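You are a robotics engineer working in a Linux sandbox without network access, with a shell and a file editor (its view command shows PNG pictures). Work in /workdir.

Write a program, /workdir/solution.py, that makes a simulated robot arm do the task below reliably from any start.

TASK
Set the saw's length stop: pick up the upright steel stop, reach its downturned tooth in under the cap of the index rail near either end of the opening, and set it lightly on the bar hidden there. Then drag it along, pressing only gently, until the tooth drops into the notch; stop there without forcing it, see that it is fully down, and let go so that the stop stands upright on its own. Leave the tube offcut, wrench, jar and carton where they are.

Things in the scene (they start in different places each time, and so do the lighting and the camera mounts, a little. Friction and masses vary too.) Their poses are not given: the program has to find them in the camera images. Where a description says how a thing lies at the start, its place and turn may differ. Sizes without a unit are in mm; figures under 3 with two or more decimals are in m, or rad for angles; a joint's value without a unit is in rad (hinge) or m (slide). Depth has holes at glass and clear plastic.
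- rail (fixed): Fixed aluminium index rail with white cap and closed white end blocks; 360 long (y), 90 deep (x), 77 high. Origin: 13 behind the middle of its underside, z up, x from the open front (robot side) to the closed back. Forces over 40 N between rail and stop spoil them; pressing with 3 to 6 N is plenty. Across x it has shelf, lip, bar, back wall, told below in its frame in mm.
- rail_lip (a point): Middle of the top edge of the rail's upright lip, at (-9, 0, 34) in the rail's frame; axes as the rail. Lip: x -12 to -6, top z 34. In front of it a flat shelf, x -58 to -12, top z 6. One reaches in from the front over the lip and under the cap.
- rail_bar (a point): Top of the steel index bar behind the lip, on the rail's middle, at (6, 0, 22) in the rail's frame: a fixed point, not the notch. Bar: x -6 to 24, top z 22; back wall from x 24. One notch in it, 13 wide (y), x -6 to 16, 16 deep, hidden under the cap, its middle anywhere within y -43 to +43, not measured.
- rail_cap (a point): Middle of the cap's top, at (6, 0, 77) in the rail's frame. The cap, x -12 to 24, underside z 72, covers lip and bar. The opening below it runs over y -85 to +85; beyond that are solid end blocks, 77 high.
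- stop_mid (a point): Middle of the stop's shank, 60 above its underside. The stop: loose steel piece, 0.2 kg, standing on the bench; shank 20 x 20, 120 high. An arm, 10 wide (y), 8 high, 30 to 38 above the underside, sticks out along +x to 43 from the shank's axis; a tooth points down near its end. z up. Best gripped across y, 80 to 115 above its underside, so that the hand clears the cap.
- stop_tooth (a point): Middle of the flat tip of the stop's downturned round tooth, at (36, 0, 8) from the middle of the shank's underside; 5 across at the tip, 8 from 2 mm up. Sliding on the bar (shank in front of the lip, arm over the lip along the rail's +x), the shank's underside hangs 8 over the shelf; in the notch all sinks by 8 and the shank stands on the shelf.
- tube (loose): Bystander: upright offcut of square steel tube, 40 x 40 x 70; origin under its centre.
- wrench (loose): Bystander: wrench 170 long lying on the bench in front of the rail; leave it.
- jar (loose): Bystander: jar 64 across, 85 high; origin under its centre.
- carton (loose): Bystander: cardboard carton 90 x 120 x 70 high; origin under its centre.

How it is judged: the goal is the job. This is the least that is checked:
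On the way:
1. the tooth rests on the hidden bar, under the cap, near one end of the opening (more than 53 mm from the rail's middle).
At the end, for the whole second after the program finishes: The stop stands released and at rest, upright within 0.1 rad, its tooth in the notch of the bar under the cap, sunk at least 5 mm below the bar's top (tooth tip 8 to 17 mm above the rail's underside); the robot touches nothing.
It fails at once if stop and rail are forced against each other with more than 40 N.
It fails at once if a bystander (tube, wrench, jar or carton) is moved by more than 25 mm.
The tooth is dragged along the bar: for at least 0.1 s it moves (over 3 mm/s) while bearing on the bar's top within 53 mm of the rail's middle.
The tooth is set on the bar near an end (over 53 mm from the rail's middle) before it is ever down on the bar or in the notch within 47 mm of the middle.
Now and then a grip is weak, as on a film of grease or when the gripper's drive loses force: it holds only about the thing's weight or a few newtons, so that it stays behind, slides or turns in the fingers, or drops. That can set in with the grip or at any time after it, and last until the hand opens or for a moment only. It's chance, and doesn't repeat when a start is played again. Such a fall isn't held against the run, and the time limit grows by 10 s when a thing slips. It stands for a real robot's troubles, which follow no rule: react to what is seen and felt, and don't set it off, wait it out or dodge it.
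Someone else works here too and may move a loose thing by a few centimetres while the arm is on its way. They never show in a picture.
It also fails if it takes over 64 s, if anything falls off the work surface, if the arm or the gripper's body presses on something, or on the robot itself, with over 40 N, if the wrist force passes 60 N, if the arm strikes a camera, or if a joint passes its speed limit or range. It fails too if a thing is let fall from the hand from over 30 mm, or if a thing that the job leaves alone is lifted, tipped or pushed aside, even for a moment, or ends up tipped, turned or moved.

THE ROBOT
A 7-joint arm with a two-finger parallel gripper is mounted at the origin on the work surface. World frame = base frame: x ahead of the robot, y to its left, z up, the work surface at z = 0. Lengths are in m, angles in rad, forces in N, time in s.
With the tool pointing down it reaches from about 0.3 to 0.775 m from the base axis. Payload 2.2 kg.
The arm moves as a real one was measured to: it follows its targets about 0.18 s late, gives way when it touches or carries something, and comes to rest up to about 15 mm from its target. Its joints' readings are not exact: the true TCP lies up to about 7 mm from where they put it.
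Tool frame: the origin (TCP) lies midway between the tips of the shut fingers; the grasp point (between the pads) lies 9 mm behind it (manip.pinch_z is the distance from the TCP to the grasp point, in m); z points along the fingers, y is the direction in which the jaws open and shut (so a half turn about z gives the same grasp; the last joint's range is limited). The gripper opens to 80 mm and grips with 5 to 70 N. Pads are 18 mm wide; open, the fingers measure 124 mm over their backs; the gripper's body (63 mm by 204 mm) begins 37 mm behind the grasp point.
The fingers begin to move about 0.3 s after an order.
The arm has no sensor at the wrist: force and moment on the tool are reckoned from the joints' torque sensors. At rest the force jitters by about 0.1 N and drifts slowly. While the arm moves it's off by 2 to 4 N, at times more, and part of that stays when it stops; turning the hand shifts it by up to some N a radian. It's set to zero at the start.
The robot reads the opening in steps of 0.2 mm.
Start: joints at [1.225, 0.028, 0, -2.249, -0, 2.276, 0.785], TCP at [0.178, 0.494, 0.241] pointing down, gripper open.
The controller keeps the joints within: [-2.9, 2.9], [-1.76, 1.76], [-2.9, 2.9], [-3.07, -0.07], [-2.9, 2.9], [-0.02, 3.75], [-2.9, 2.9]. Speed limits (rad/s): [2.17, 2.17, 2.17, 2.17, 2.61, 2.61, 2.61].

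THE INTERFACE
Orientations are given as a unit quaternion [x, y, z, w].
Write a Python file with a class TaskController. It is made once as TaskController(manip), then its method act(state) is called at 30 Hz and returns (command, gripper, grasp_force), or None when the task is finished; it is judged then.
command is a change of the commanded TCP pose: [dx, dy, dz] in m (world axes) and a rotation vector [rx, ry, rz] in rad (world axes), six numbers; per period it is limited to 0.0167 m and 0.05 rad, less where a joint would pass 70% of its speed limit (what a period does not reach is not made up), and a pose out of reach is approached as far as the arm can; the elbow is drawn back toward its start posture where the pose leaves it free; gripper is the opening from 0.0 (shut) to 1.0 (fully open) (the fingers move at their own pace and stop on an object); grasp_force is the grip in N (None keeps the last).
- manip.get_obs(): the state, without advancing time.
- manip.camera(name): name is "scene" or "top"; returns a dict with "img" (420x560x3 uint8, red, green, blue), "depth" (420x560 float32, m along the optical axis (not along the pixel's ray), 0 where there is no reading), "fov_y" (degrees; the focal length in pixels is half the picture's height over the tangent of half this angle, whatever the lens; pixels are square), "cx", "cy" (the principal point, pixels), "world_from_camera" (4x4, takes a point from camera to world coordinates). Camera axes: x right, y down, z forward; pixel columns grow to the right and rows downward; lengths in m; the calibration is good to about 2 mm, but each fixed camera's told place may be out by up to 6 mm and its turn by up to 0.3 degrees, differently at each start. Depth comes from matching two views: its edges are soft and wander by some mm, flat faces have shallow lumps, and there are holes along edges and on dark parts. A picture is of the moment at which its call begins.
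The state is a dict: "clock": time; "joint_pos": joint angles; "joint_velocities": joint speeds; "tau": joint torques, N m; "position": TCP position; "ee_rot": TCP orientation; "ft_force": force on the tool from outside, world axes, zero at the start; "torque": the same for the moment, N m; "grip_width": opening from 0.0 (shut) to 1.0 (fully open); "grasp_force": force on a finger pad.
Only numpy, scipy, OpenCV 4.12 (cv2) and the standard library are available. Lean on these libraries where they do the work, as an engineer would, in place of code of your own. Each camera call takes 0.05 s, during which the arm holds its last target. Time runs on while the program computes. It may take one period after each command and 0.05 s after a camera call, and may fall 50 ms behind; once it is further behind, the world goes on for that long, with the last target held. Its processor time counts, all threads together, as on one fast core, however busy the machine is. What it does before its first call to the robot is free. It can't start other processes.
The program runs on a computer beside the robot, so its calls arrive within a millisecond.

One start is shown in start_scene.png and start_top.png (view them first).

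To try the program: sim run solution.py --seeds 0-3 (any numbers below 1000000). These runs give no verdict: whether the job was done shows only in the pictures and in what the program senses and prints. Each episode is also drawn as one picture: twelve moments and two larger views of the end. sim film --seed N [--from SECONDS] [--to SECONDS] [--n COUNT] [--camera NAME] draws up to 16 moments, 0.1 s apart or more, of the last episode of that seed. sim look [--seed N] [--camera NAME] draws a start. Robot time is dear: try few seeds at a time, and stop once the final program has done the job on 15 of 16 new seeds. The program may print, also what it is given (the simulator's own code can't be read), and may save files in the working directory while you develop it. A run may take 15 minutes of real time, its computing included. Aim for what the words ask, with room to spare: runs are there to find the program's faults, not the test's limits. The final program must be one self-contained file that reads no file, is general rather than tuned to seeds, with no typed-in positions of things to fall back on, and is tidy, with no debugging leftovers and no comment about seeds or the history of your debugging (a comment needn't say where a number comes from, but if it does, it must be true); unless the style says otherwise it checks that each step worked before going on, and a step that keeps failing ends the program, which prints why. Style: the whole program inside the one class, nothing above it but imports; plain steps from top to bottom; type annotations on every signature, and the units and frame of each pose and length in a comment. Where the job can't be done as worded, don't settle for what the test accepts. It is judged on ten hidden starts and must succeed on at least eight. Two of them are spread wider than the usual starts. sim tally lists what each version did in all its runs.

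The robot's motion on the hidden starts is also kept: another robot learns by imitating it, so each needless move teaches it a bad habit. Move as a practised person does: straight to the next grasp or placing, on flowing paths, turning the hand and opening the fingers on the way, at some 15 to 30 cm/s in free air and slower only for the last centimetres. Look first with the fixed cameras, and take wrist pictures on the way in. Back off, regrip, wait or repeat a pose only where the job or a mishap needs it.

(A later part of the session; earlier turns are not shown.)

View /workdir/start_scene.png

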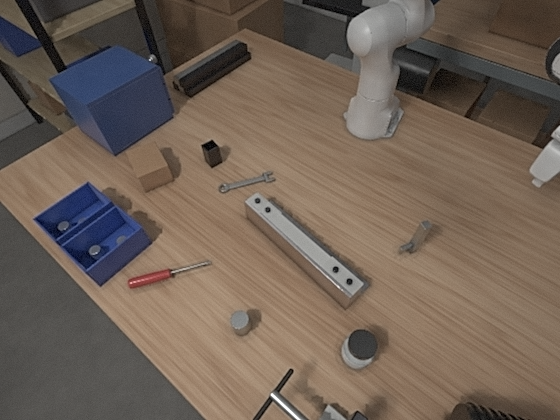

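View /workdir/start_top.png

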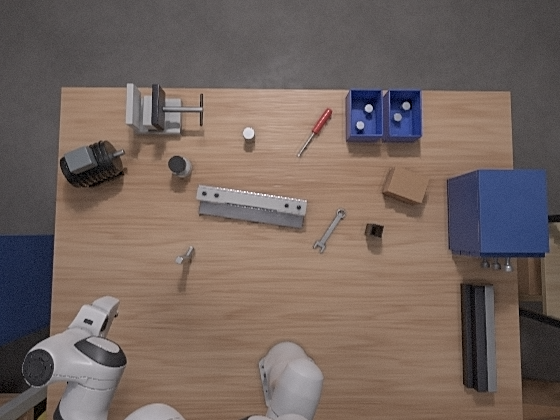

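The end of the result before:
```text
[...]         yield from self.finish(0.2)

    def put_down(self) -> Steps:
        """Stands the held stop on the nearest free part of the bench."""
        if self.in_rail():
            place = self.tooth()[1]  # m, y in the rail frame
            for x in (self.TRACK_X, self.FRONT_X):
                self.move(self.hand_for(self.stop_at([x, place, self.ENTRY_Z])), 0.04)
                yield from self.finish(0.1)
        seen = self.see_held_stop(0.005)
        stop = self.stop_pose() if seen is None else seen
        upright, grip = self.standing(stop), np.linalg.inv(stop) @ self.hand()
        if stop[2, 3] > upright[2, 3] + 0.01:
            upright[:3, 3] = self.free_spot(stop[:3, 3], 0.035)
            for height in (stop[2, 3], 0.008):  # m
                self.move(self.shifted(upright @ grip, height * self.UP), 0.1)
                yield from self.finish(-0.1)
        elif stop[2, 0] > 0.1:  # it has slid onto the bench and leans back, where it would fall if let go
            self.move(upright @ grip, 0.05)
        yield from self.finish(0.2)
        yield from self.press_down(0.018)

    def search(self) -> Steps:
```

```bash
cd /workdir && md5sum solution.py && sim run solution.py --seeds 210-213
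```

```text
56ec64a5a20134e494018601f796c6a9  solution.py
seed 210: ran (25.1 s, 0.35 s of it while the program computed)
  peaks (forces smoothed over 0.04 s; joint_speed as a share of its limit): {'wrist_N': 3.16, 'joint_speed': 0.43}; upsets: ['stop was moved 23 mm at 3.7 s']
  printed:
    At 5.9 s: the grip is not good (26 mm, 67 N).
    The stop stands upright with its tooth in the notch.
seed 211: ran (16.8 s, 0.2 s of it while the program computed)
  peaks (forces smoothed over 0.04 s; joint_speed as a share of its limit): {'wrist_N': 3.84, 'joint_speed': 0.57}; upsets: ['stop was moved 22 mm at 2.1 s']
  printed:
    The stop stands upright with its tooth in the notch.
seed 212: ran (15.44 s, 0.19 s of it while the program computed)
  peaks (forces smoothed over 0.04 s; joint_speed as a share of its limit): {'wrist_N': 4.2, 'joint_speed': 0.34}
  printed:
    The stop stands upright with its tooth in the notch.
seed 213: ran (16.57 s, 0.19 s of it while the program computed)
  peaks (forces smoothed over 0.04 s; joint_speed as a share of its limit): {'wrist_N': 4.36, 'joint_speed': 0.34}
  printed:
    The stop stands upright with its tooth in the notch.
seed 210 drawn, picture: /workdir/pics/film_101_210.png
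seed 211 drawn, picture: /workdir/pics/film_101_211.png
seed 212 drawn, picture: /workdir/pics/film_101_212.png
seed 213 drawn, picture: /workdir/pics/film_101_213.png
4 run
```

View /workdir/pics/film_101_210.png

```bash
cd /workdir && sim film --seed 210 --from 3.2 --to 10.7 --n 16
```

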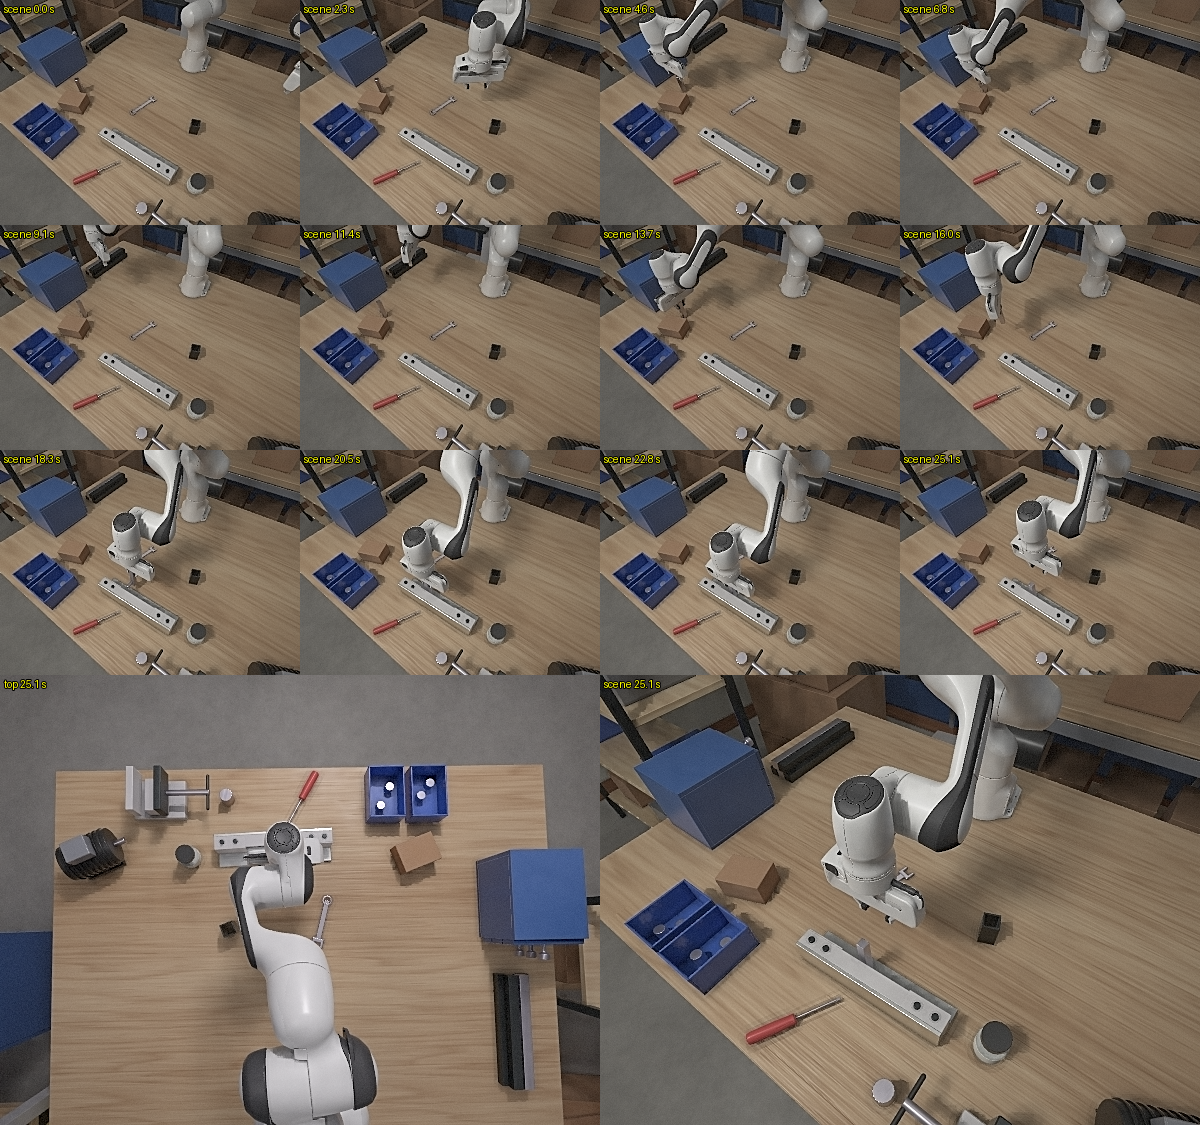

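```text
picture: /workdir/pics/part_4_210.png
```

View /workdir/pics/part_4_210.png

```bash
cd /workdir && cat > dev/f_pickonly.py <<'EOF'
import sys; sys.path.insert(0,'/workdir/dev')
import logged
class TaskController(logged.TaskController):
    """Logs a run only up to the first grip."""
    def act(s,st):
        if 'carry' in s.t0 or 'search' in s.t0: s.save(); return None
        return super().act(st)
EOF
sim run dev/f_pickonly.py --seeds 210
```

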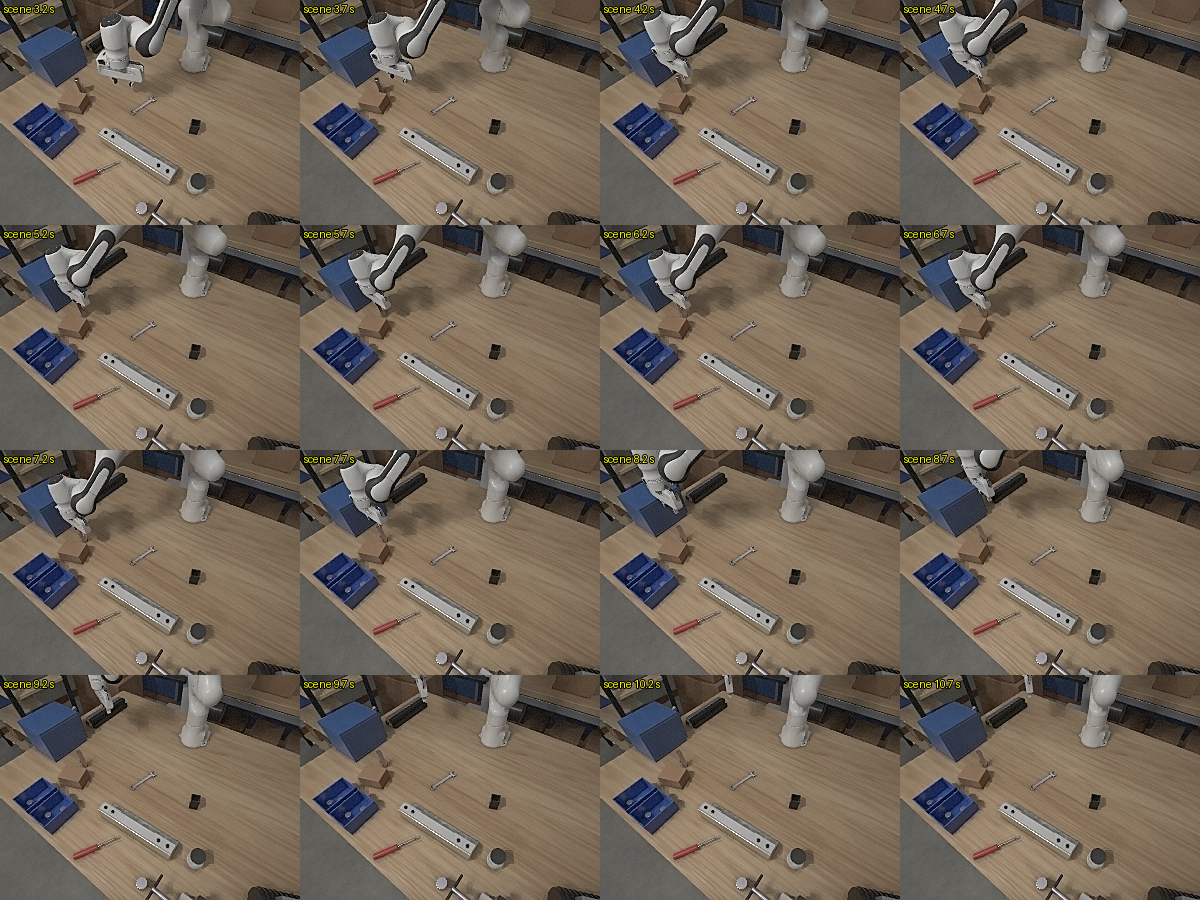

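```text
seed 210: ran (7.32 s, 0.17 s of it while the program computed)
  peaks (forces smoothed over 0.04 s; joint_speed as a share of its limit): {'wrist_N': 1.71, 'joint_speed': 0.37}; upsets: ['stop was moved 23 mm at 3.7 s']
  printed:
    0.00 found [568.4 -388.7 0.0 | 0.0 0.0 23.7]
    3.60 fit approach [573.1 -385.1 0.0 | 0.0 0.0 42.3] 0.202
    4.25 fit approach [552.3 -401.2 0.0 | 0.0 0.0 47.3] 0.15
    4.67 fit approach [553.6 -398.6 0.0 | 0.0 0.0 49.5] 0.0992
    saved 688_88 t=6.0 
seed 210 drawn, picture: /workdir/pics/film_102_210.png
1 run
```

```bash
cd /workdir && cp solution.py dev/solution_v3.py && PYTHONPATH=dev:$PYTHONPATH python3 - <<'EOF'
from ed import Ed
e=Ed()
e.rep('''        self.edges = self.edge_samples()
''','''        self.bystanders = np.empty((0, 3))  # those of them that are tall and not on the rail
        self.edges = self.edge_samples()
''')
e.rep('''self.state["position"])[:, :2], axis=1) > 0.15]
''','''self.state["position"])[:, :2], axis=1) > 0.15]
        x, y, z = self.in_rail_frame(self.clutter).T  # m, rail frame
        self.bystanders = self.clutter[(z > 0.03) & ((x < -0.06) | (x > 0.05) | (abs(y) > 0.195))]
''')
e.rep('''        patch["clear"] = cv2.dilate(np.uint8(view["height"][box] > ceiling), np.ones((7, 7))) == 0
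''','''        in_front = self.bystanders[(self.bystanders - extent.mean(0)) @ view["pose"][:3, 2] < 0]
        bins = [np.arange(count + 1) - 0.5 for count in grey.shape]
        hidden = np.histogram2d(*self.project(patch, in_front).T[::-1], bins)[0] > 0
        patch["clear"] = cv2.dilate(np.uint8(hidden | (view["height"][box] > ceiling)), np.ones((7, 7))) == 0
''')
e.save()
EOF
cat > dev/off8.py <<'EOF'
from replay import *
import solution_v3
# tracking from the scene camera alone, against the two-camera first look
for f in ['data/run_688_88.pkl']+sorted(glob.glob('data/s/*')):
    d=pickle.load(open(f,'rb')); out=''
    for mod in (solution_v3,solution):
        m=M(d); c=mod.TaskController(m); c.state=m.get_obs(); V=c.survey(); s=c.find_stop(V); c.map_clutter(V,s); F=[]; g=c.fit_stop
        c.fit_stop=lambda *a:(F.append(g(*a)),F[-1])[1]
        for i in ([0,2,3,4] if 'run' in f else [0]):
            m.i=i; t=time.process_time(); c.track_stop([s],.05,.135); e=c.difference(F[-1][0],s); out+='| %5.1f %5.1f %5.1f deg %.2f %2.0fms '%(e[0]*1e3,e[1]*1e3,np.degrees(e[5]),F[-1][1],(time.process_time()-t)*1e3)
        out+='\n'+' '*40 if 'run' in f else '  ||'
    print(fmt(s).ljust(39),out)
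EOF
python3 dev/off8.py
```

```text
[568.4 -388.7 0.0 | 0.0 0.0 23.7]       |   3.5   2.9  11.3 deg 0.17 27ms |   4.7   3.4  20.4 deg 0.20 23ms | -16.2 -12.4  18.5 deg 0.18 24ms | -15.1 -10.4  15.5 deg 0.12 24ms 
                                        |   0.7  -2.5  10.4 deg 0.08 21ms |   2.3  -2.1  17.7 deg 0.08 21ms | -16.0 -12.2  18.8 deg 0.14 25ms | -14.9 -10.3  16.6 deg 0.09 24ms 
                                        
[428.9 -234.5 0.0 | 0.0 0.0 87.7]       |   1.3   2.1  -0.0 deg 0.12 24ms   |||   1.3   2.1  -0.0 deg 0.12 25ms   ||
[413.6 276.1 0.0 | 0.0 0.0 143.6]       |   0.2  -0.0  -0.2 deg 0.11 27ms   |||   0.2  -0.0  -0.2 deg 0.11 27ms   ||
[510.3 -182.1 0.0 | 0.0 0.0 -22.4]      |   1.7   1.7  -2.3 deg 0.07 22ms   |||   1.7   1.7  -2.3 deg 0.07 23ms   ||
[439.7 -138.8 0.0 | 0.0 0.0 -87.5]      |  -0.2  -0.1  -2.1 deg 0.03 22ms   |||  -0.2  -0.1  -2.1 deg 0.03 23ms   ||
[470.1 -173.5 0.0 | 0.0 0.0 148.5]      |   0.6   0.5  -0.4 deg 0.10 24ms   |||   0.6   0.5  -0.4 deg 0.10 26ms   ||
[454.7 282.5 0.0 | 0.0 0.0 -164.3]      |   1.0  -0.2  -1.5 deg 0.05 26ms   |||   1.0  -0.2  -1.5 deg 0.05 26ms   ||
[377.7 330.0 0.0 | 0.0 0.0 -108.0]      |  -0.0  -0.2  -0.6 deg 0.07 27ms   |||  -0.0  -0.2  -0.6 deg 0.07 27ms   ||
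[356.1 -234.0 0.0 | 0.0 0.0 -115.9]     |   0.6   0.7  -0.8 deg 0.09 21ms   |||   0.6   0.7  -0.8 deg 0.09 22ms   ||
[399.9 256.7 0.0 | 0.0 0.0 102.1]       |   1.3   0.2   0.2 deg 0.05 29ms   |||   1.3   0.2   0.2 deg 0.05 31ms   ||
[563.2 279.2 0.0 | 0.0 0.0 111.1]       |   0.2   0.1   0.6 deg 0.05 29ms   |||   0.2   0.1   0.6 deg 0.05 30ms   ||
[448.2 197.5 0.0 | 0.0 0.0 45.5]        |   0.1   0.1  -0.4 deg 0.09 26ms   |||   0.1   0.1  -0.4 deg 0.09 26ms   ||
[491.4 -378.1 0.0 | 0.0 0.0 89.9]       |  -0.3  -0.4  -2.1 deg 0.13 21ms   |||  -0.3  -0.4  -2.1 deg 0.13 23ms   ||
[456.7 170.5 0.0 | 0.0 0.0 140.3]       |  -0.6  -0.4   0.2 deg 0.09 25ms   |||  -0.6  -0.4   0.2 deg 0.09 26ms   ||
[555.9 -359.0 0.0 | 0.0 0.0 85.9]       |  -0.1   0.4  -0.1 deg 0.08 23ms   |||  -0.2   0.4  -0.2 deg 0.08 25ms   ||
[364.5 -390.4 0.0 | 0.0 0.0 83.0]       |   0.4   0.7  -0.0 deg 0.06 21ms   |||   0.4   0.7  -0.0 deg 0.06 22ms   ||
[370.8 418.8 0.0 | 0.0 0.0 -164.1]      |   0.9  -0.0   0.0 deg 0.07 26ms   |||   0.9  -0.0   0.0 deg 0.07 27ms   ||
[432.9 -261.7 0.0 | 0.0 0.0 -103.1]     |   0.7   0.6   0.3 deg 0.10 22ms   |||   0.7   0.6   0.3 deg 0.10 22ms   ||
[421.7 -360.1 0.0 | 0.0 0.0 103.8]      |   1.3   1.3  -1.6 deg 0.12 22ms   |||   1.3   1.3  -1.6 deg 0.12 23ms   ||
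[310.3 -286.7 0.0 | 0.0 0.0 -8.3]       |   0.6   0.3  -5.1 deg 0.10 22ms   |||   0.6   0.3  -5.1 deg 0.10 23ms   ||
[543.0 255.5 0.0 | 0.0 0.0 137.2]       |   0.2   0.1   2.6 deg 0.05 26ms   |||   0.2   0.1   2.6 deg 0.05 28ms   ||
[400.1 -291.5 0.0 | 0.0 0.0 -132.7]     |   0.3   0.2  -0.2 deg 0.08 20ms   |||   0.3   0.2  -0.2 deg 0.08 21ms   ||
[340.8 309.4 0.0 | 0.0 0.0 -131.7]      |   1.3   0.6  -0.1 deg 0.06 25ms   |||   1.3   0.6  -0.1 deg 0.06 26ms   ||
[490.0 -158.0 0.0 | 0.0 0.0 -17.2]      |   0.7   0.9  -1.9 deg 0.13 26ms   |||   0.7   0.9  -1.9 deg 0.13 28ms   ||
[317.7 -334.8 0.0 | 0.0 0.0 119.5]      |   0.8   0.9   0.9 deg 0.13 23ms   |||   0.8   0.9   0.9 deg 0.13 24ms   ||
[427.1 -242.8 0.0 | 0.0 0.0 104.1]      |   0.7   0.1   2.3 deg 0.12 24ms   |||   0.7   0.1   2.3 deg 0.12 26ms   ||
[402.4 333.9 0.0 | 0.0 0.0 -127.4]      |  -0.2   0.2  -5.7 deg 0.06 26ms   |||  -0.2   0.2  -5.7 deg 0.06 27ms   ||
[419.3 343.4 0.0 | 0.0 0.0 150.9]       |  -0.7  -0.2   0.9 deg 0.06 27ms   |||  -0.7  -0.2   0.9 deg 0.06 27ms   ||
[358.9 334.1 0.0 | 0.0 0.0 -126.7]      |   2.5  -0.2  -2.0 deg 0.06 26ms   |||   2.5  -0.2  -2.0 deg 0.06 26ms   ||
[377.7 185.1 0.0 | 0.0 0.0 42.6]        |   1.6  -0.6  -2.8 deg 0.04 23ms   |||   1.6  -0.6  -2.8 deg 0.04 24ms   ||
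[387.9 387.8 0.0 | 0.0 0.0 2.7]         |  -0.0   0.1   0.2 deg 0.09 29ms   |||  -0.0   0.1   0.2 deg 0.09 29ms   ||
[413.9 -348.5 0.0 | 0.0 0.0 -113.1]     |   1.8   2.1  -3.6 deg 0.11 20ms   |||   1.8   2.1  -3.6 deg 0.11 21ms   ||
[572.1 222.0 0.0 | 0.0 0.0 -118.1]      |  -0.1  -0.2   0.0 deg 0.04 25ms   |||  -0.1  -0.2   0.0 deg 0.04 26ms   ||
[448.0 -235.3 0.0 | 0.0 0.0 -77.8]      |   0.5   0.6   5.5 deg 0.10 24ms   |||   0.5   0.6   5.5 deg 0.10 26ms   ||
[421.9 -156.0 0.0 | 0.0 0.0 81.2]       |   0.2  -0.2  -4.1 deg 0.07 25ms   |||   0.2  -0.2  -4.1 deg 0.07 26ms   ||
[411.4 -230.6 0.0 | 0.0 0.0 -118.4]     |   0.7  -0.1  -1.0 deg 0.08 21ms   |||   0.7  -0.1  -1.0 deg 0.08 22ms   ||
[483.3 -219.3 0.0 | 0.0 0.0 -158.7]     |  -0.3  -0.5  -1.7 deg 0.06 21ms   |||  -0.3  -0.5  -1.7 deg 0.06 23ms   ||
```

```bash
cd /workdir && PYTHONPATH=dev:$PYTHONPATH python3 - <<'EOF'
from replay import *
d=pickle.load(open('data/run_688_88.pkl','rb')); m=M(d); c=solution.TaskController(m); c.state=m.get_obs(); V=c.survey(); s=c.find_stop(V)
raw=[dict(v,height=v['height'].copy()) for v in V]; c.map_clutter(V,s)
W=[raw[1],raw[0]]; P=[s,s]
for i in (2,4):
    m.i=i; W.append(c.look('scene')); m.i=i; P.append(c.track_stop([s],.05,.135))
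r0=[];r1=[];r2=[]
for v,p in zip(W,P):
    r1.append(draw(c,v,[p],k=7,h=26)); u,w=np.round(c.project(v,c.apply(p,np.array([.01,0,.05])))).astype(int); b=np.s_[w-26:w+26,u-26:u+26]
    r0.append(cv2.resize(np.uint8(np.clip(v['image'][b][...,::-1]*1.7,0,255)),None,fx=7,fy=7,interpolation=2))
    h=v['height'][b]; r2.append(cv2.resize(cv2.applyColorMap(np.uint8(np.clip(h/.13,0,1)*255),2)*(h>-.5)[...,None].astype(np.uint8),None,fx=7,fy=7,interpolation=0))
cv2.imwrite('pics/a.png',np.vstack([np.hstack(r) for r in (r0,r1,r2)]))
EOF
```

View /workdir/pics/a.png

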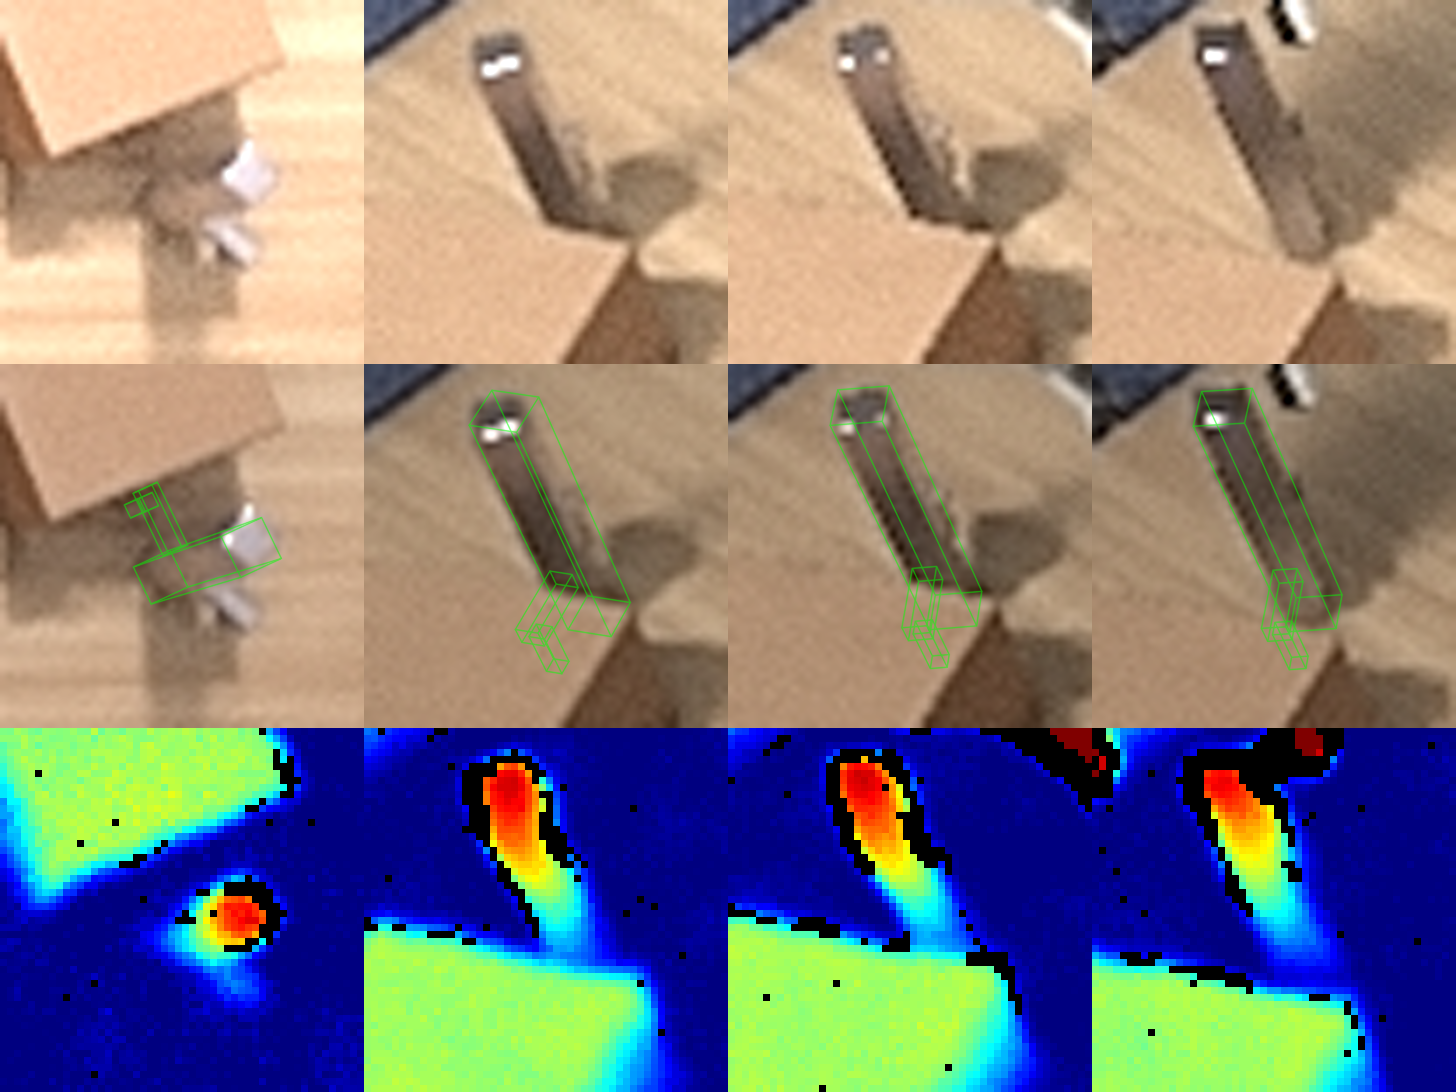

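```bash
cd /workdir && PYTHONPATH=dev:$PYTHONPATH python3 - <<'EOF'
from ed import Ed
e=Ed()
e.rep('''        x, y, z = self.in_rail_frame(self.clutter).T  # m, rail frame
        self.bystanders = self.clutter[(z > 0.03) & ((x < -0.06) | (x > 0.05) | (abs(y) > 0.195))]
''','')
e.rep("# those of them that are tall and not on the rail","# points on the tops of things that may hide the stop")
e.rep('''        return [self.view(camera, shots[name]) for name, camera in self.cameras.items()]
''','''        views = [self.view(camera, shots[name]) for name, camera in self.cameras.items()]
        self.find_bystanders(views[-1])
        return views

    def find_bystanders(self, top: dict) -> None:
        """Notes the tops of the things beside the rail that are lower than the standing stop."""
        points = self.cloud(top, top["height"] > 0.055)
        x, y, z = self.in_rail_frame(points).T  # m, rail frame
        apart = np.isinf(KDTree(points[z > 0.1, :2]).query(points[:, :2], distance_upper_bound=0.035)[0])
        self.bystanders = points[apart & ((x < -0.06) | (x > 0.05) | (abs(y) > 0.195))]
''')
e.rep('@ view["pose"][:3, 2] < 0]','@ view["pose"][:3, 2] < 0.02]')
e.rep('''        force_dipped = self.watch_grip and self.weak_periods > 0
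''','''        force_dipped = self.opening == 0 and self.weak_periods > 0
''')
e.rep('''        stop = self.track_stop(expected, 0.025, fingertips - 0.005) if fingertips < 0.13 else None
        if stop is None:
''','''        stop = self.track_stop(expected, 0.025, fingertips - 0.005) if force_dipped and fingertips < 0.13 else None
        if stop is None:  # lost, or perhaps seen wrongly in the first place
''')
e.save()
EOF
awk 'length>120{print FILENAME":"NR": "length}' solution.py
cat > dev/off9.py <<'EOF'
from replay import *
import solution_v3
# first look: best pose, and the depth cost of the best fit turned 90/180/270 deg away from it
for f in ['data/run_688_88.pkl']+sorted(glob.glob('data/s/*')):
    d=pickle.load(open(f,'rb')); m=M(d); o=solution_v3.TaskController(m); o.state=m.get_obs(); s0=o.find_stop(o.survey())
    m=M(d); c=solution.TaskController(m); c.state=m.get_obs(); t=time.process_time(); V=c.survey(); s=c.find_stop(V); t=time.process_time()-t
    import scipy.optimize as so; C=[]
    def ls(*a,**k): r=so.least_squares(*a,**k); C.append(r.cost); return r
    solution.least_squares=ls; G=[s@c.pose([0,0,0],[0,0,k*np.pi/2]) for k in range(4)]
    import builtins; solution.sorted=lambda g,key:g
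    c.fit_stop(V,G,[.01,.01,0,0,0,.3],.14,starts=4); del solution.sorted; solution.least_squares=so.least_squares
    print(fmt(s).ljust(39),'was',fmt(s0).ljust(39),np.round(np.array(C[1:])-C[0]),'%.2f s'%t)
EOF
python3 dev/off9.py
```

```text
[572.2 -387.5 0.0 | 0.0 0.0 -132.3]     was [568.4 -388.7 0.0 | 0.0 0.0 23.7]       [ 65.  76. 172.] 0.23 s
[428.9 -234.5 0.0 | 0.0 0.0 87.7]       was [428.9 -234.5 0.0 | 0.0 0.0 87.7]       [201. 135. 228.] 0.23 s
[413.6 276.1 0.0 | 0.0 0.0 143.6]       was [413.6 276.1 0.0 | 0.0 0.0 143.6]       [166. 206. 162.] 0.24 s
[510.3 -182.1 0.0 | 0.0 0.0 -22.4]      was [510.3 -182.1 0.0 | 0.0 0.0 -22.4]      [194. 223. 112.] 0.25 s
[439.7 -138.8 0.0 | 0.0 0.0 -87.5]      was [439.7 -138.8 0.0 | 0.0 0.0 -87.5]      [133. 150.  82.] 0.24 s
[470.1 -173.5 0.0 | 0.0 0.0 148.5]      was [470.1 -173.5 0.0 | 0.0 0.0 148.5]      [147. 224. 208.] 0.25 s
[454.7 282.5 0.0 | 0.0 0.0 -164.3]      was [454.7 282.5 0.0 | 0.0 0.0 -164.3]      [235. 161. 188.] 0.25 s
[377.7 330.0 0.0 | 0.0 0.0 -108.0]      was [377.7 330.0 0.0 | 0.0 0.0 -108.0]      [239. 251. 164.] 0.25 s
[356.1 -234.0 0.0 | 0.0 0.0 -115.9]     was [356.1 -234.0 0.0 | 0.0 0.0 -115.9]     [181.  99. 170.] 0.25 s
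[399.9 256.7 0.0 | 0.0 0.0 102.1]       was [399.9 256.7 0.0 | 0.0 0.0 102.1]       [149. 253. 187.] 0.24 s
[563.2 279.2 0.0 | 0.0 0.0 111.1]       was [563.2 279.2 0.0 | 0.0 0.0 111.1]       [143. 249. 206.] 0.24 s
[448.2 197.5 0.0 | 0.0 0.0 45.5]        was [448.2 197.5 0.0 | 0.0 0.0 45.5]        [251. 141. 281.] 0.25 s
[491.4 -378.1 0.0 | 0.0 0.0 89.9]       was [491.4 -378.1 0.0 | 0.0 0.0 89.9]       [202.  75. 159.] 0.25 s
[456.7 170.5 0.0 | 0.0 0.0 140.3]       was [456.7 170.5 0.0 | 0.0 0.0 140.3]       [161. 243. 225.] 0.25 s
[555.9 -358.9 0.0 | 0.0 0.0 85.9]       was [555.9 -359.0 0.0 | 0.0 0.0 85.9]       [202.  71.  97.] 0.24 s
[364.5 -390.4 0.0 | 0.0 0.0 83.0]       was [364.5 -390.4 0.0 | 0.0 0.0 83.0]       [210.  71. 235.] 0.25 s
[370.8 418.8 0.0 | 0.0 0.0 -164.1]      was [370.8 418.8 0.0 | 0.0 0.0 -164.1]      [230. 176. 214.] 0.25 s
[432.9 -261.7 0.0 | 0.0 0.0 -103.1]     was [432.9 -261.7 0.0 | 0.0 0.0 -103.1]     [167. 119.  90.] 0.24 s
[421.7 -360.1 0.0 | 0.0 0.0 103.8]      was [421.7 -360.1 0.0 | 0.0 0.0 103.8]      [129.  78. 209.] 0.25 s
[310.3 -286.7 0.0 | 0.0 0.0 -8.3]       was [310.3 -286.7 0.0 | 0.0 0.0 -8.3]       [209. 138. 113.] 0.25 s
[543.0 255.5 0.0 | 0.0 0.0 137.2]       was [543.0 255.5 0.0 | 0.0 0.0 137.2]       [190. 270. 245.] 0.26 s
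[400.1 -291.5 0.0 | 0.0 0.0 -132.7]     was [400.1 -291.5 0.0 | 0.0 0.0 -132.7]     [150.  97. 153.] 0.23 s
[340.8 309.4 0.0 | 0.0 0.0 -131.7]      was [340.8 309.4 0.0 | 0.0 0.0 -131.7]      [279. 242. 150.] 0.25 s
[490.0 -158.0 0.0 | 0.0 0.0 -17.2]      was [490.0 -158.0 0.0 | 0.0 0.0 -17.2]      [144. 213.  93.] 0.25 s
[317.7 -334.8 0.0 | 0.0 0.0 119.5]      was [317.7 -334.8 0.0 | 0.0 0.0 119.5]      [135. 197. 183.] 0.24 s
[427.1 -242.8 0.0 | 0.0 0.0 104.1]      was [427.1 -242.8 0.0 | 0.0 0.0 104.1]      [125. 185. 232.] 0.25 s
[402.4 333.9 0.0 | 0.0 0.0 -127.4]      was [402.4 333.9 0.0 | 0.0 0.0 -127.4]      [193. 185. 109.] 0.25 s
[419.3 343.4 0.0 | 0.0 0.0 150.9]       was [419.3 343.4 0.0 | 0.0 0.0 150.9]       [222. 196. 188.] 0.25 s
[358.9 334.1 0.0 | 0.0 0.0 -126.7]      was [358.9 334.1 0.0 | 0.0 0.0 -126.7]      [288. 279. 158.] 0.25 s
[377.7 185.1 0.0 | 0.0 0.0 42.6]        was [377.7 185.1 0.0 | 0.0 0.0 42.6]        [182. 118. 247.] 0.26 s
[387.9 387.8 0.0 | 0.0 0.0 2.7]         was [387.9 387.8 0.0 | 0.0 0.0 2.7]         [239. 144. 256.] 0.25 s
[413.9 -348.5 0.0 | 0.0 0.0 -113.1]     was [413.9 -348.5 0.0 | 0.0 0.0 -113.1]     [150.  78. 130.] 0.25 s
[572.1 222.0 0.0 | 0.0 0.0 -118.1]      was [572.1 222.0 0.0 | 0.0 0.0 -118.1]      [236. 205. 165.] 0.26 s
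[448.0 -235.3 0.0 | 0.0 0.0 -77.8]      was [448.0 -235.3 0.0 | 0.0 0.0 -77.8]      [149. 137.  80.] 0.24 s
[421.9 -156.0 0.0 | 0.0 0.0 81.2]       was [421.9 -156.0 0.0 | 0.0 0.0 81.2]       [167.  96. 165.] 0.25 s
[411.4 -230.6 0.0 | 0.0 0.0 -118.4]     was [411.4 -230.6 0.0 | 0.0 0.0 -118.4]     [ 91.  87. 122.] 0.26 s
[483.3 -219.3 0.0 | 0.0 0.0 -158.7]     was [483.3 -219.3 0.0 | 0.0 0.0 -158.7]     [176. 168. 206.] 0.25 s
```

```bash
cd /workdir && PYTHONPATH=dev:$PYTHONPATH python3 - <<'EOF'
from replay import *
G=[]
for f in glob.glob('data/run_*')+glob.glob('data/s/*'):
    d=pickle.load(open(f,'rb')); m=M(d); c=solution.TaskController(m); c.state=m.get_obs(); s=c.find_stop(c.survey()); B=c.bystanders; r=np.linalg.norm(B[:,:2]-s[:2,3],axis=1)
    G.append((r.min()*1e3,r[B[:,2]>.079].min()*1e3,s[0,3]*1e3,s[1,3]*1e3))
G=np.array(G); print(G[np.argsort(G[:,0])][:6]); print(G[np.argsort(G[:,1])][:6])
EOF
python3 dev/off5.py 2>&1 | cut -c1-150 | head -30
```

```text
[[  43.06  717.63  572.2  -387.52]
 [  46.75  495.02  555.88 -358.95]
 [  46.98  501.06  555.9  -359.05]
 [  49.88  754.74  566.78 -415.54]
 [  49.88  754.74  566.78 -415.54]
 [  80.84  658.78  491.36 -378.08]]
[[ 127.63  127.63  563.19  279.18]
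 [ 154.74  155.41  572.15  222.02]
 [ 165.12  165.68  543.04  255.47]
 [ 185.91  185.91  419.25  343.45]
 [ 154.87  189.99  559.35 -221.73]
 [ 189.12  190.53  478.61  230.18]]
520_-51   in [3.0 9.2 0.6 | 0.6 0.3 -0.7]13ms rel [-35.7 -1.4 6.5 | 0.0 0.0 2.2]0.03 True
528_42    in [3.2 9.0 5.7 | 1.1 0.1 -1.4]15ms rel [-30.7 13.0 6.9 | 0.0 0.0 0.4]0.08 True
530_75    in [-9.4 7.1 2.0 | 1.2 -0.3 -2.7]14ms rel [-25.2 53.8 7.1 | 0.0 0.0 -22.5]0.09 True rel [-25.1 53.9 6.6 | 0.0 0.0 -19.9]0.09 True rel [-25.1
537_108   in [-1.8 0.5 1.0 | 0.5 0.1 0.5]12ms rel [-30.3 -12.2 5.9 | 0.0 0.0 1.7]0.08 True
544_57    in [-11.1 -4.6 0.6 | -0.8 -0.3 -0.3]15ms rel [-34.1 2.3 5.9 | 0.0 0.0 -1.2]0.04 True
550_84    in [-13.8 0.6 4.3 | -0.2 1.0 -1.1]17ms rel [-32.3 -30.1 6.8 | 0.0 0.0 -0.8]0.07 True
552_85    in [-13.1 0.4 0.3 | -0.3 -0.7 2.3]17ms rel [-24.8 31.9 5.8 | 0.0 0.0 -17.4]0.03 True
572_-116  in [-7.4 1.5 0.6 | -0.3 0.6 1.6]14ms rel [-26.0 -41.6 5.7 | 0.0 0.0 17.0]0.15 True
581_-8    in [-10.1 -3.5 0.0 | -0.2 -0.7 -0.2]15ms rel [-33.3 6.4 5.8 | 0.0 0.0 -6.5]0.11 True
587_-15   in [-4.5 2.2 1.2 | 1.0 0.6 -1.0]12ms rel [-27.7 83.9 5.4 | -0.0 -10.8 36.7]3.01 False rel [-27.5 82.5 5.1 | -0.0 -10.8 38.9]2.94 False rel [
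589_-23   in [-5.3 4.1 -2.1 | 0.3 -0.4 1.1]14ms rel [-37.2 -34.8 6.4 | 0.0 0.0 -2.6]0.06 True
611_6     in [-14.1 0.7 3.0 | 0.2 1.1 2.4]13ms rel [-35.9 4.0 6.6 | 0.0 0.0 -0.9]0.07 True
619_-138  in [-3.9 6.8 1.9 | 1.0 0.6 -0.9]13ms rel [-30.4 -10.4 6.9 | 0.0 0.0 -12.9]0.07 True
625_102   in [-3.7 -1.3 -1.2 | -0.5 -0.3 -1.2]13ms in [-5.1 -0.3 -1.4 | 0.0 -0.3 2.8]13ms rel [-32.9 25.4 5.3 | 0.0 0.0 8.7]0.10 True
630_31    in [-10.5 1.7 -1.7 | -0.4 0.1 0.1]12ms rel [-36.9 17.6 7.1 | 0.0 0.0 -0.4]0.05 True
638_119   search [-201.5 -407.3 8.0 | 87.8 -3.6 -167.3]False in [-14.1 0.8 2.6 | 0.4 0.9 0.4]14ms rel [-34.2 -14.9 6.0 | 0.0 0.0 1.4]0.02 True
653_54    in [-2.9 2.0 0.2 | -0.4 -0.3 0.2]12ms rel [-30.5 -35.8 5.9 | 0.0 0.0 -1.4]0.08 True
655_32    in [-4.6 15.8 4.5 | 2.3 1.3 -0.8]14ms rel [-33.9 25.9 6.7 | 0.0 0.0 -22.7]0.03 True
664_-61   in [-3.1 5.8 5.0 | 2.2 0.4 -2.6]14ms rel [-24.5 16.1 5.4 | 0.0 0.0 17.3]0.08 True
667_31    in [-10.6 1.0 2.1 | -0.1 0.8 -0.1]12ms rel [-34.9 9.6 6.1 | 0.0 0.0 -2.9]0.06 True
676_110   in [0.8 8.1 -1.8 | -0.9 0.0 1.3]15ms rel [-27.3 -3.7 5.6 | 0.0 0.0 -20.5]0.11 True rel [-25.4 -2.4 5.8 | 0.0 0.0 -16.4]0.10 True
676_81    search [-108.8 -347.7 10.3 | -90.2 0.9 26.3]False in [0.7 1.2 2.1 | -0.3 0.2 -0.2]11ms rel [-30.3 -13.1 5.9 | 0.0 0.0 -4.4]0.07 True
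688_88   
slide     search [-77.0 -424.9 2.7 | 0.0 15.7 79.0]False
```

```bash
cd /workdir && md5sum solution.py && sim run solution.py --seeds 220-223
```

```text
9ce1a92ec78ee673869941c2d9138294  solution.py
seed 220: ran (16.33 s, 0.22 s of it while the program computed)
  peaks (forces smoothed over 0.04 s; joint_speed as a share of its limit): {'wrist_N': 4.32, 'joint_speed': 0.33}
  printed:
    The stop stands upright with its tooth in the notch.
seed 221: ran (16.02 s, 0.23 s of it while the program computed)
  peaks (forces smoothed over 0.04 s; joint_speed as a share of its limit): {'wrist_N': 4.27, 'joint_speed': 0.53}; upsets: ['stop was moved 17 mm at 1.4 s']
  printed:
    The stop stands upright with its tooth in the notch.
seed 222: ran (18.95 s, 0.22 s of it while the program computed)
  peaks (forces smoothed over 0.04 s; joint_speed as a share of its limit): {'wrist_N': 4.74, 'joint_speed': 0.35}; upsets: ['stop was moved 31 mm at 4.0 s']
  printed:
    The stop stands upright with its tooth in the notch.
seed 223: ran (19.23 s, 0.27 s of it while the program computed)
  peaks (forces smoothed over 0.04 s; joint_speed as a share of its limit): {'wrist_N': 3.65, 'joint_speed': 0.37}; upsets: ['stop was moved 23 mm at 3.8 s']
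  printed:
    The stop stands upright with its tooth in the notch.
seed 220 drawn, picture: /workdir/pics/film_106_220.png
seed 221 drawn, picture: /workdir/pics/film_106_221.png
seed 222 drawn, picture: /workdir/pics/film_106_222.png
seed 223 drawn, picture: /workdir/pics/film_106_223.png
4 run
```

```bash
cd /workdir && sim run solution.py --seeds 224-227
```

```text
seed 224: ran (17.02 s, 0.21 s of it while the program computed)
  peaks (forces smoothed over 0.04 s; joint_speed as a share of its limit): {'wrist_N': 4.27, 'joint_speed': 0.39}
  printed:
    The stop stands upright with its tooth in the notch.
seed 225: ran (14.4 s, 0.22 s of it while the program computed)
  peaks (forces smoothed over 0.04 s; joint_speed as a share of its limit): {'wrist_N': 5.03, 'joint_speed': 0.52}; upsets: ['stop was moved 20 mm at 1.7 s']
  printed:
    The stop stands upright with its tooth in the notch.
seed 226: ran (19.27 s, 0.23 s of it while the program computed)
  peaks (forces smoothed over 0.04 s; joint_speed as a share of its limit): {'wrist_N': 5.31, 'joint_speed': 0.47}; upsets: ['stop was moved 32 mm at 1.4 s']
  printed:
    At 5.4 s: the grip has given way.
    The stop stands upright with its tooth in the notch.
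seed 227: ran (18.37 s, 0.21 s of it while the program computed)
  peaks (forces smoothed over 0.04 s; joint_speed as a share of its limit): {'wrist_N': 3.88, 'joint_speed': 0.42}; upsets: ['stop was moved 24 mm at 3.3 s']
  printed:
    The stop stands upright with its tooth in the notch.
seed 224 drawn, picture: /workdir/pics/film_110_224.png
seed 225 drawn, picture: /workdir/pics/film_110_225.png
seed 226 drawn, picture: /workdir/pics/film_110_226.png
seed 227 drawn, picture: /workdir/pics/film_110_227.png
4 run
```

```bash
cd /workdir && sim run solution.py --seeds 228-231
```

```text
seed 228: ran (13.23 s, 0.22 s of it while the program computed)
  peaks (forces smoothed over 0.04 s; joint_speed as a share of its limit): {'wrist_N': 4.49, 'joint_speed': 0.29}
  printed:
    The stop stands upright with its tooth in the notch.
seed 229: ran (16.49 s, 0.21 s of it while the program computed)
  peaks (forces smoothed over 0.04 s; joint_speed as a share of its limit): {'wrist_N': 4.24, 'joint_speed': 0.37}
  printed:
    The stop stands upright with its tooth in the notch.
seed 230: ran (17.52 s, 0.2 s of it while the program computed)
  peaks (forces smoothed over 0.04 s; joint_speed as a share of its limit): {'wrist_N': 9.03, 'joint_speed': 0.52}
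  printed:
    The notch holds the tooth, but the hand sank only 7 mm.
    The stop stands upright with its tooth in the notch.
seed 231: ran (19.32 s, 0.23 s of it while the program computed)
  peaks (forces smoothed over 0.04 s; joint_speed as a share of its limit): {'wrist_N': 4.25, 'joint_speed': 0.42}; upsets: ['stop was moved 26 mm at 3.1 s']
  printed:
    At 6.4 s: the grip has given way.
    The stop stands upright with its tooth in the notch.
seed 228 drawn, picture: /workdir/pics/film_114_228.png
seed 229 drawn, picture: /workdir/pics/film_114_229.png
seed 230 drawn, picture: /workdir/pics/film_114_230.png
seed 231 drawn, picture: /workdir/pics/film_114_231.png
4 run
```

```bash
cd /workdir && sim run solution.py --seeds 232-235; sim tally | tail -3; python3 - <<'EOF'
import cv2,glob,numpy as np
ims=[]
for s in range(220,236):
    im=cv2.imread(sorted(glob.glob(f'/workdir/pics/film_*_{s}.png'))[-1])[675:,600:]
    im=cv2.resize(im[130:420,60:480],None,fx=.95,fy=.95,interpolation=cv2.INTER_AREA); cv2.putText(im,str(s),(5,20),0,.7,(0,255,255),2); ims.append(im)
cv2.imwrite('/workdir/pics/a.png',np.vstack([np.hstack(ims[i:i+4]) for i in range(0,16,4)]))
EOF
```

View /workdir/pics/a.png

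```text
seed 232: ran (16.7 s, 0.2 s of it while the program computed)
  peaks (forces smoothed over 0.04 s; joint_speed as a share of its limit): {'wrist_N': 3.92, 'joint_speed': 0.51}
  printed:
    The stop stands upright with its tooth in the notch.
seed 233: ran (14.47 s, 0.23 s of it while the program computed)
  peaks (forces smoothed over 0.04 s; joint_speed as a share of its limit): {'wrist_N': 4.23, 'joint_speed': 0.57}
  printed:
    The stop stands upright with its tooth in the notch.
seed 234: ran (17.37 s, 0.21 s of it while the program computed)
  peaks (forces smoothed over 0.04 s; joint_speed as a share of its limit): {'wrist_N': 4.49, 'joint_speed': 0.54}; upsets: ['stop was moved 15 mm at 3.4 s']
  printed:
    The stop stands upright with its tooth in the notch.
seed 235: ran (15.6 s, 0.22 s of it while the program computed)
  peaks (forces smoothed over 0.04 s; joint_speed as a share of its limit): {'wrist_N': 4.43, 'joint_speed': 0.43}; upsets: ['stop was moved 34 mm at 1.8 s']
  printed:
    At 6.8 s: the grip has given way.
    The stop stands upright with its tooth in the notch.
seed 232 drawn, picture: /workdir/pics/film_118_232.png
seed 233 drawn, picture: /workdir/pics/film_118_233.png
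seed 234 drawn, picture: /workdir/pics/film_118_234.png
seed 235 drawn, picture: /workdir/pics/film_118_235.png
4 run
version 23, solution.py: 4 runs, on seeds 210-213; peak wrist force 4 N, highest fall 0 mm, largest shift of a thing to be left alone 0 mm
version 24, dev/f_pickonly.py: 1 runs, on seeds 210; peak wrist force 2 N, highest fall 0 mm, largest shift of a thing to be left alone 0 mm
version 25, solution.py as it stands: 16 runs, on seeds 220-235; peak wrist force 9 N, highest fall 0 mm, largest shift of a thing to be left alone 0 mm
```

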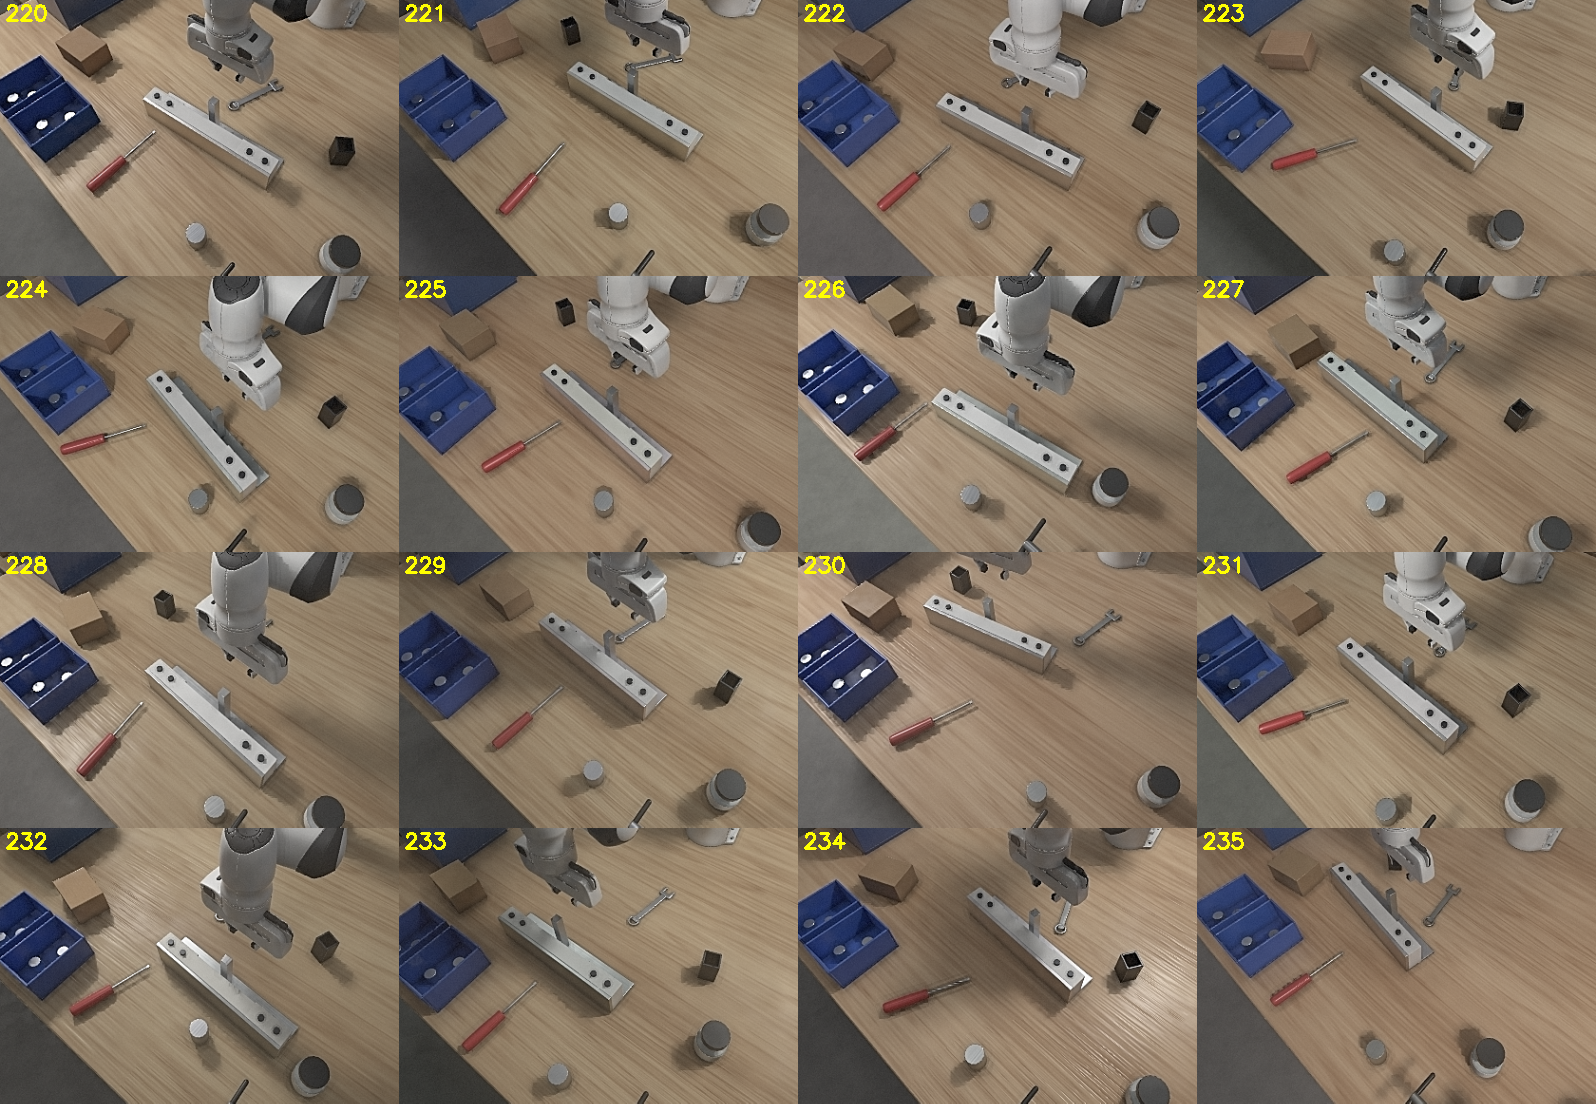

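```bash
cd /workdir && md5sum solution.py && wc -l solution.py && grep -n -i "seed\|debug\|open(\|pickle" solution.py; python3 - <<'EOF'
import ast
t=ast.parse(open('/workdir/solution.py').read()); print([type(n).__name__ for n in t.body])
print([n.name for n in ast.walk(t) if isinstance(n,ast.FunctionDef) and (n.returns is None or any(a.annotation is None and a.arg!='self' for a in n.args.args))])
EOF
```

```text
9ce1a92ec78ee673869941c2d9138294  solution.py
1029 solution.py
['ImportFrom', 'ImportFrom', 'ImportFrom', 'Import', 'Import', 'ImportFrom', 'ImportFrom', 'ImportFrom', 'ImportFrom', 'ClassDef']
[]
```

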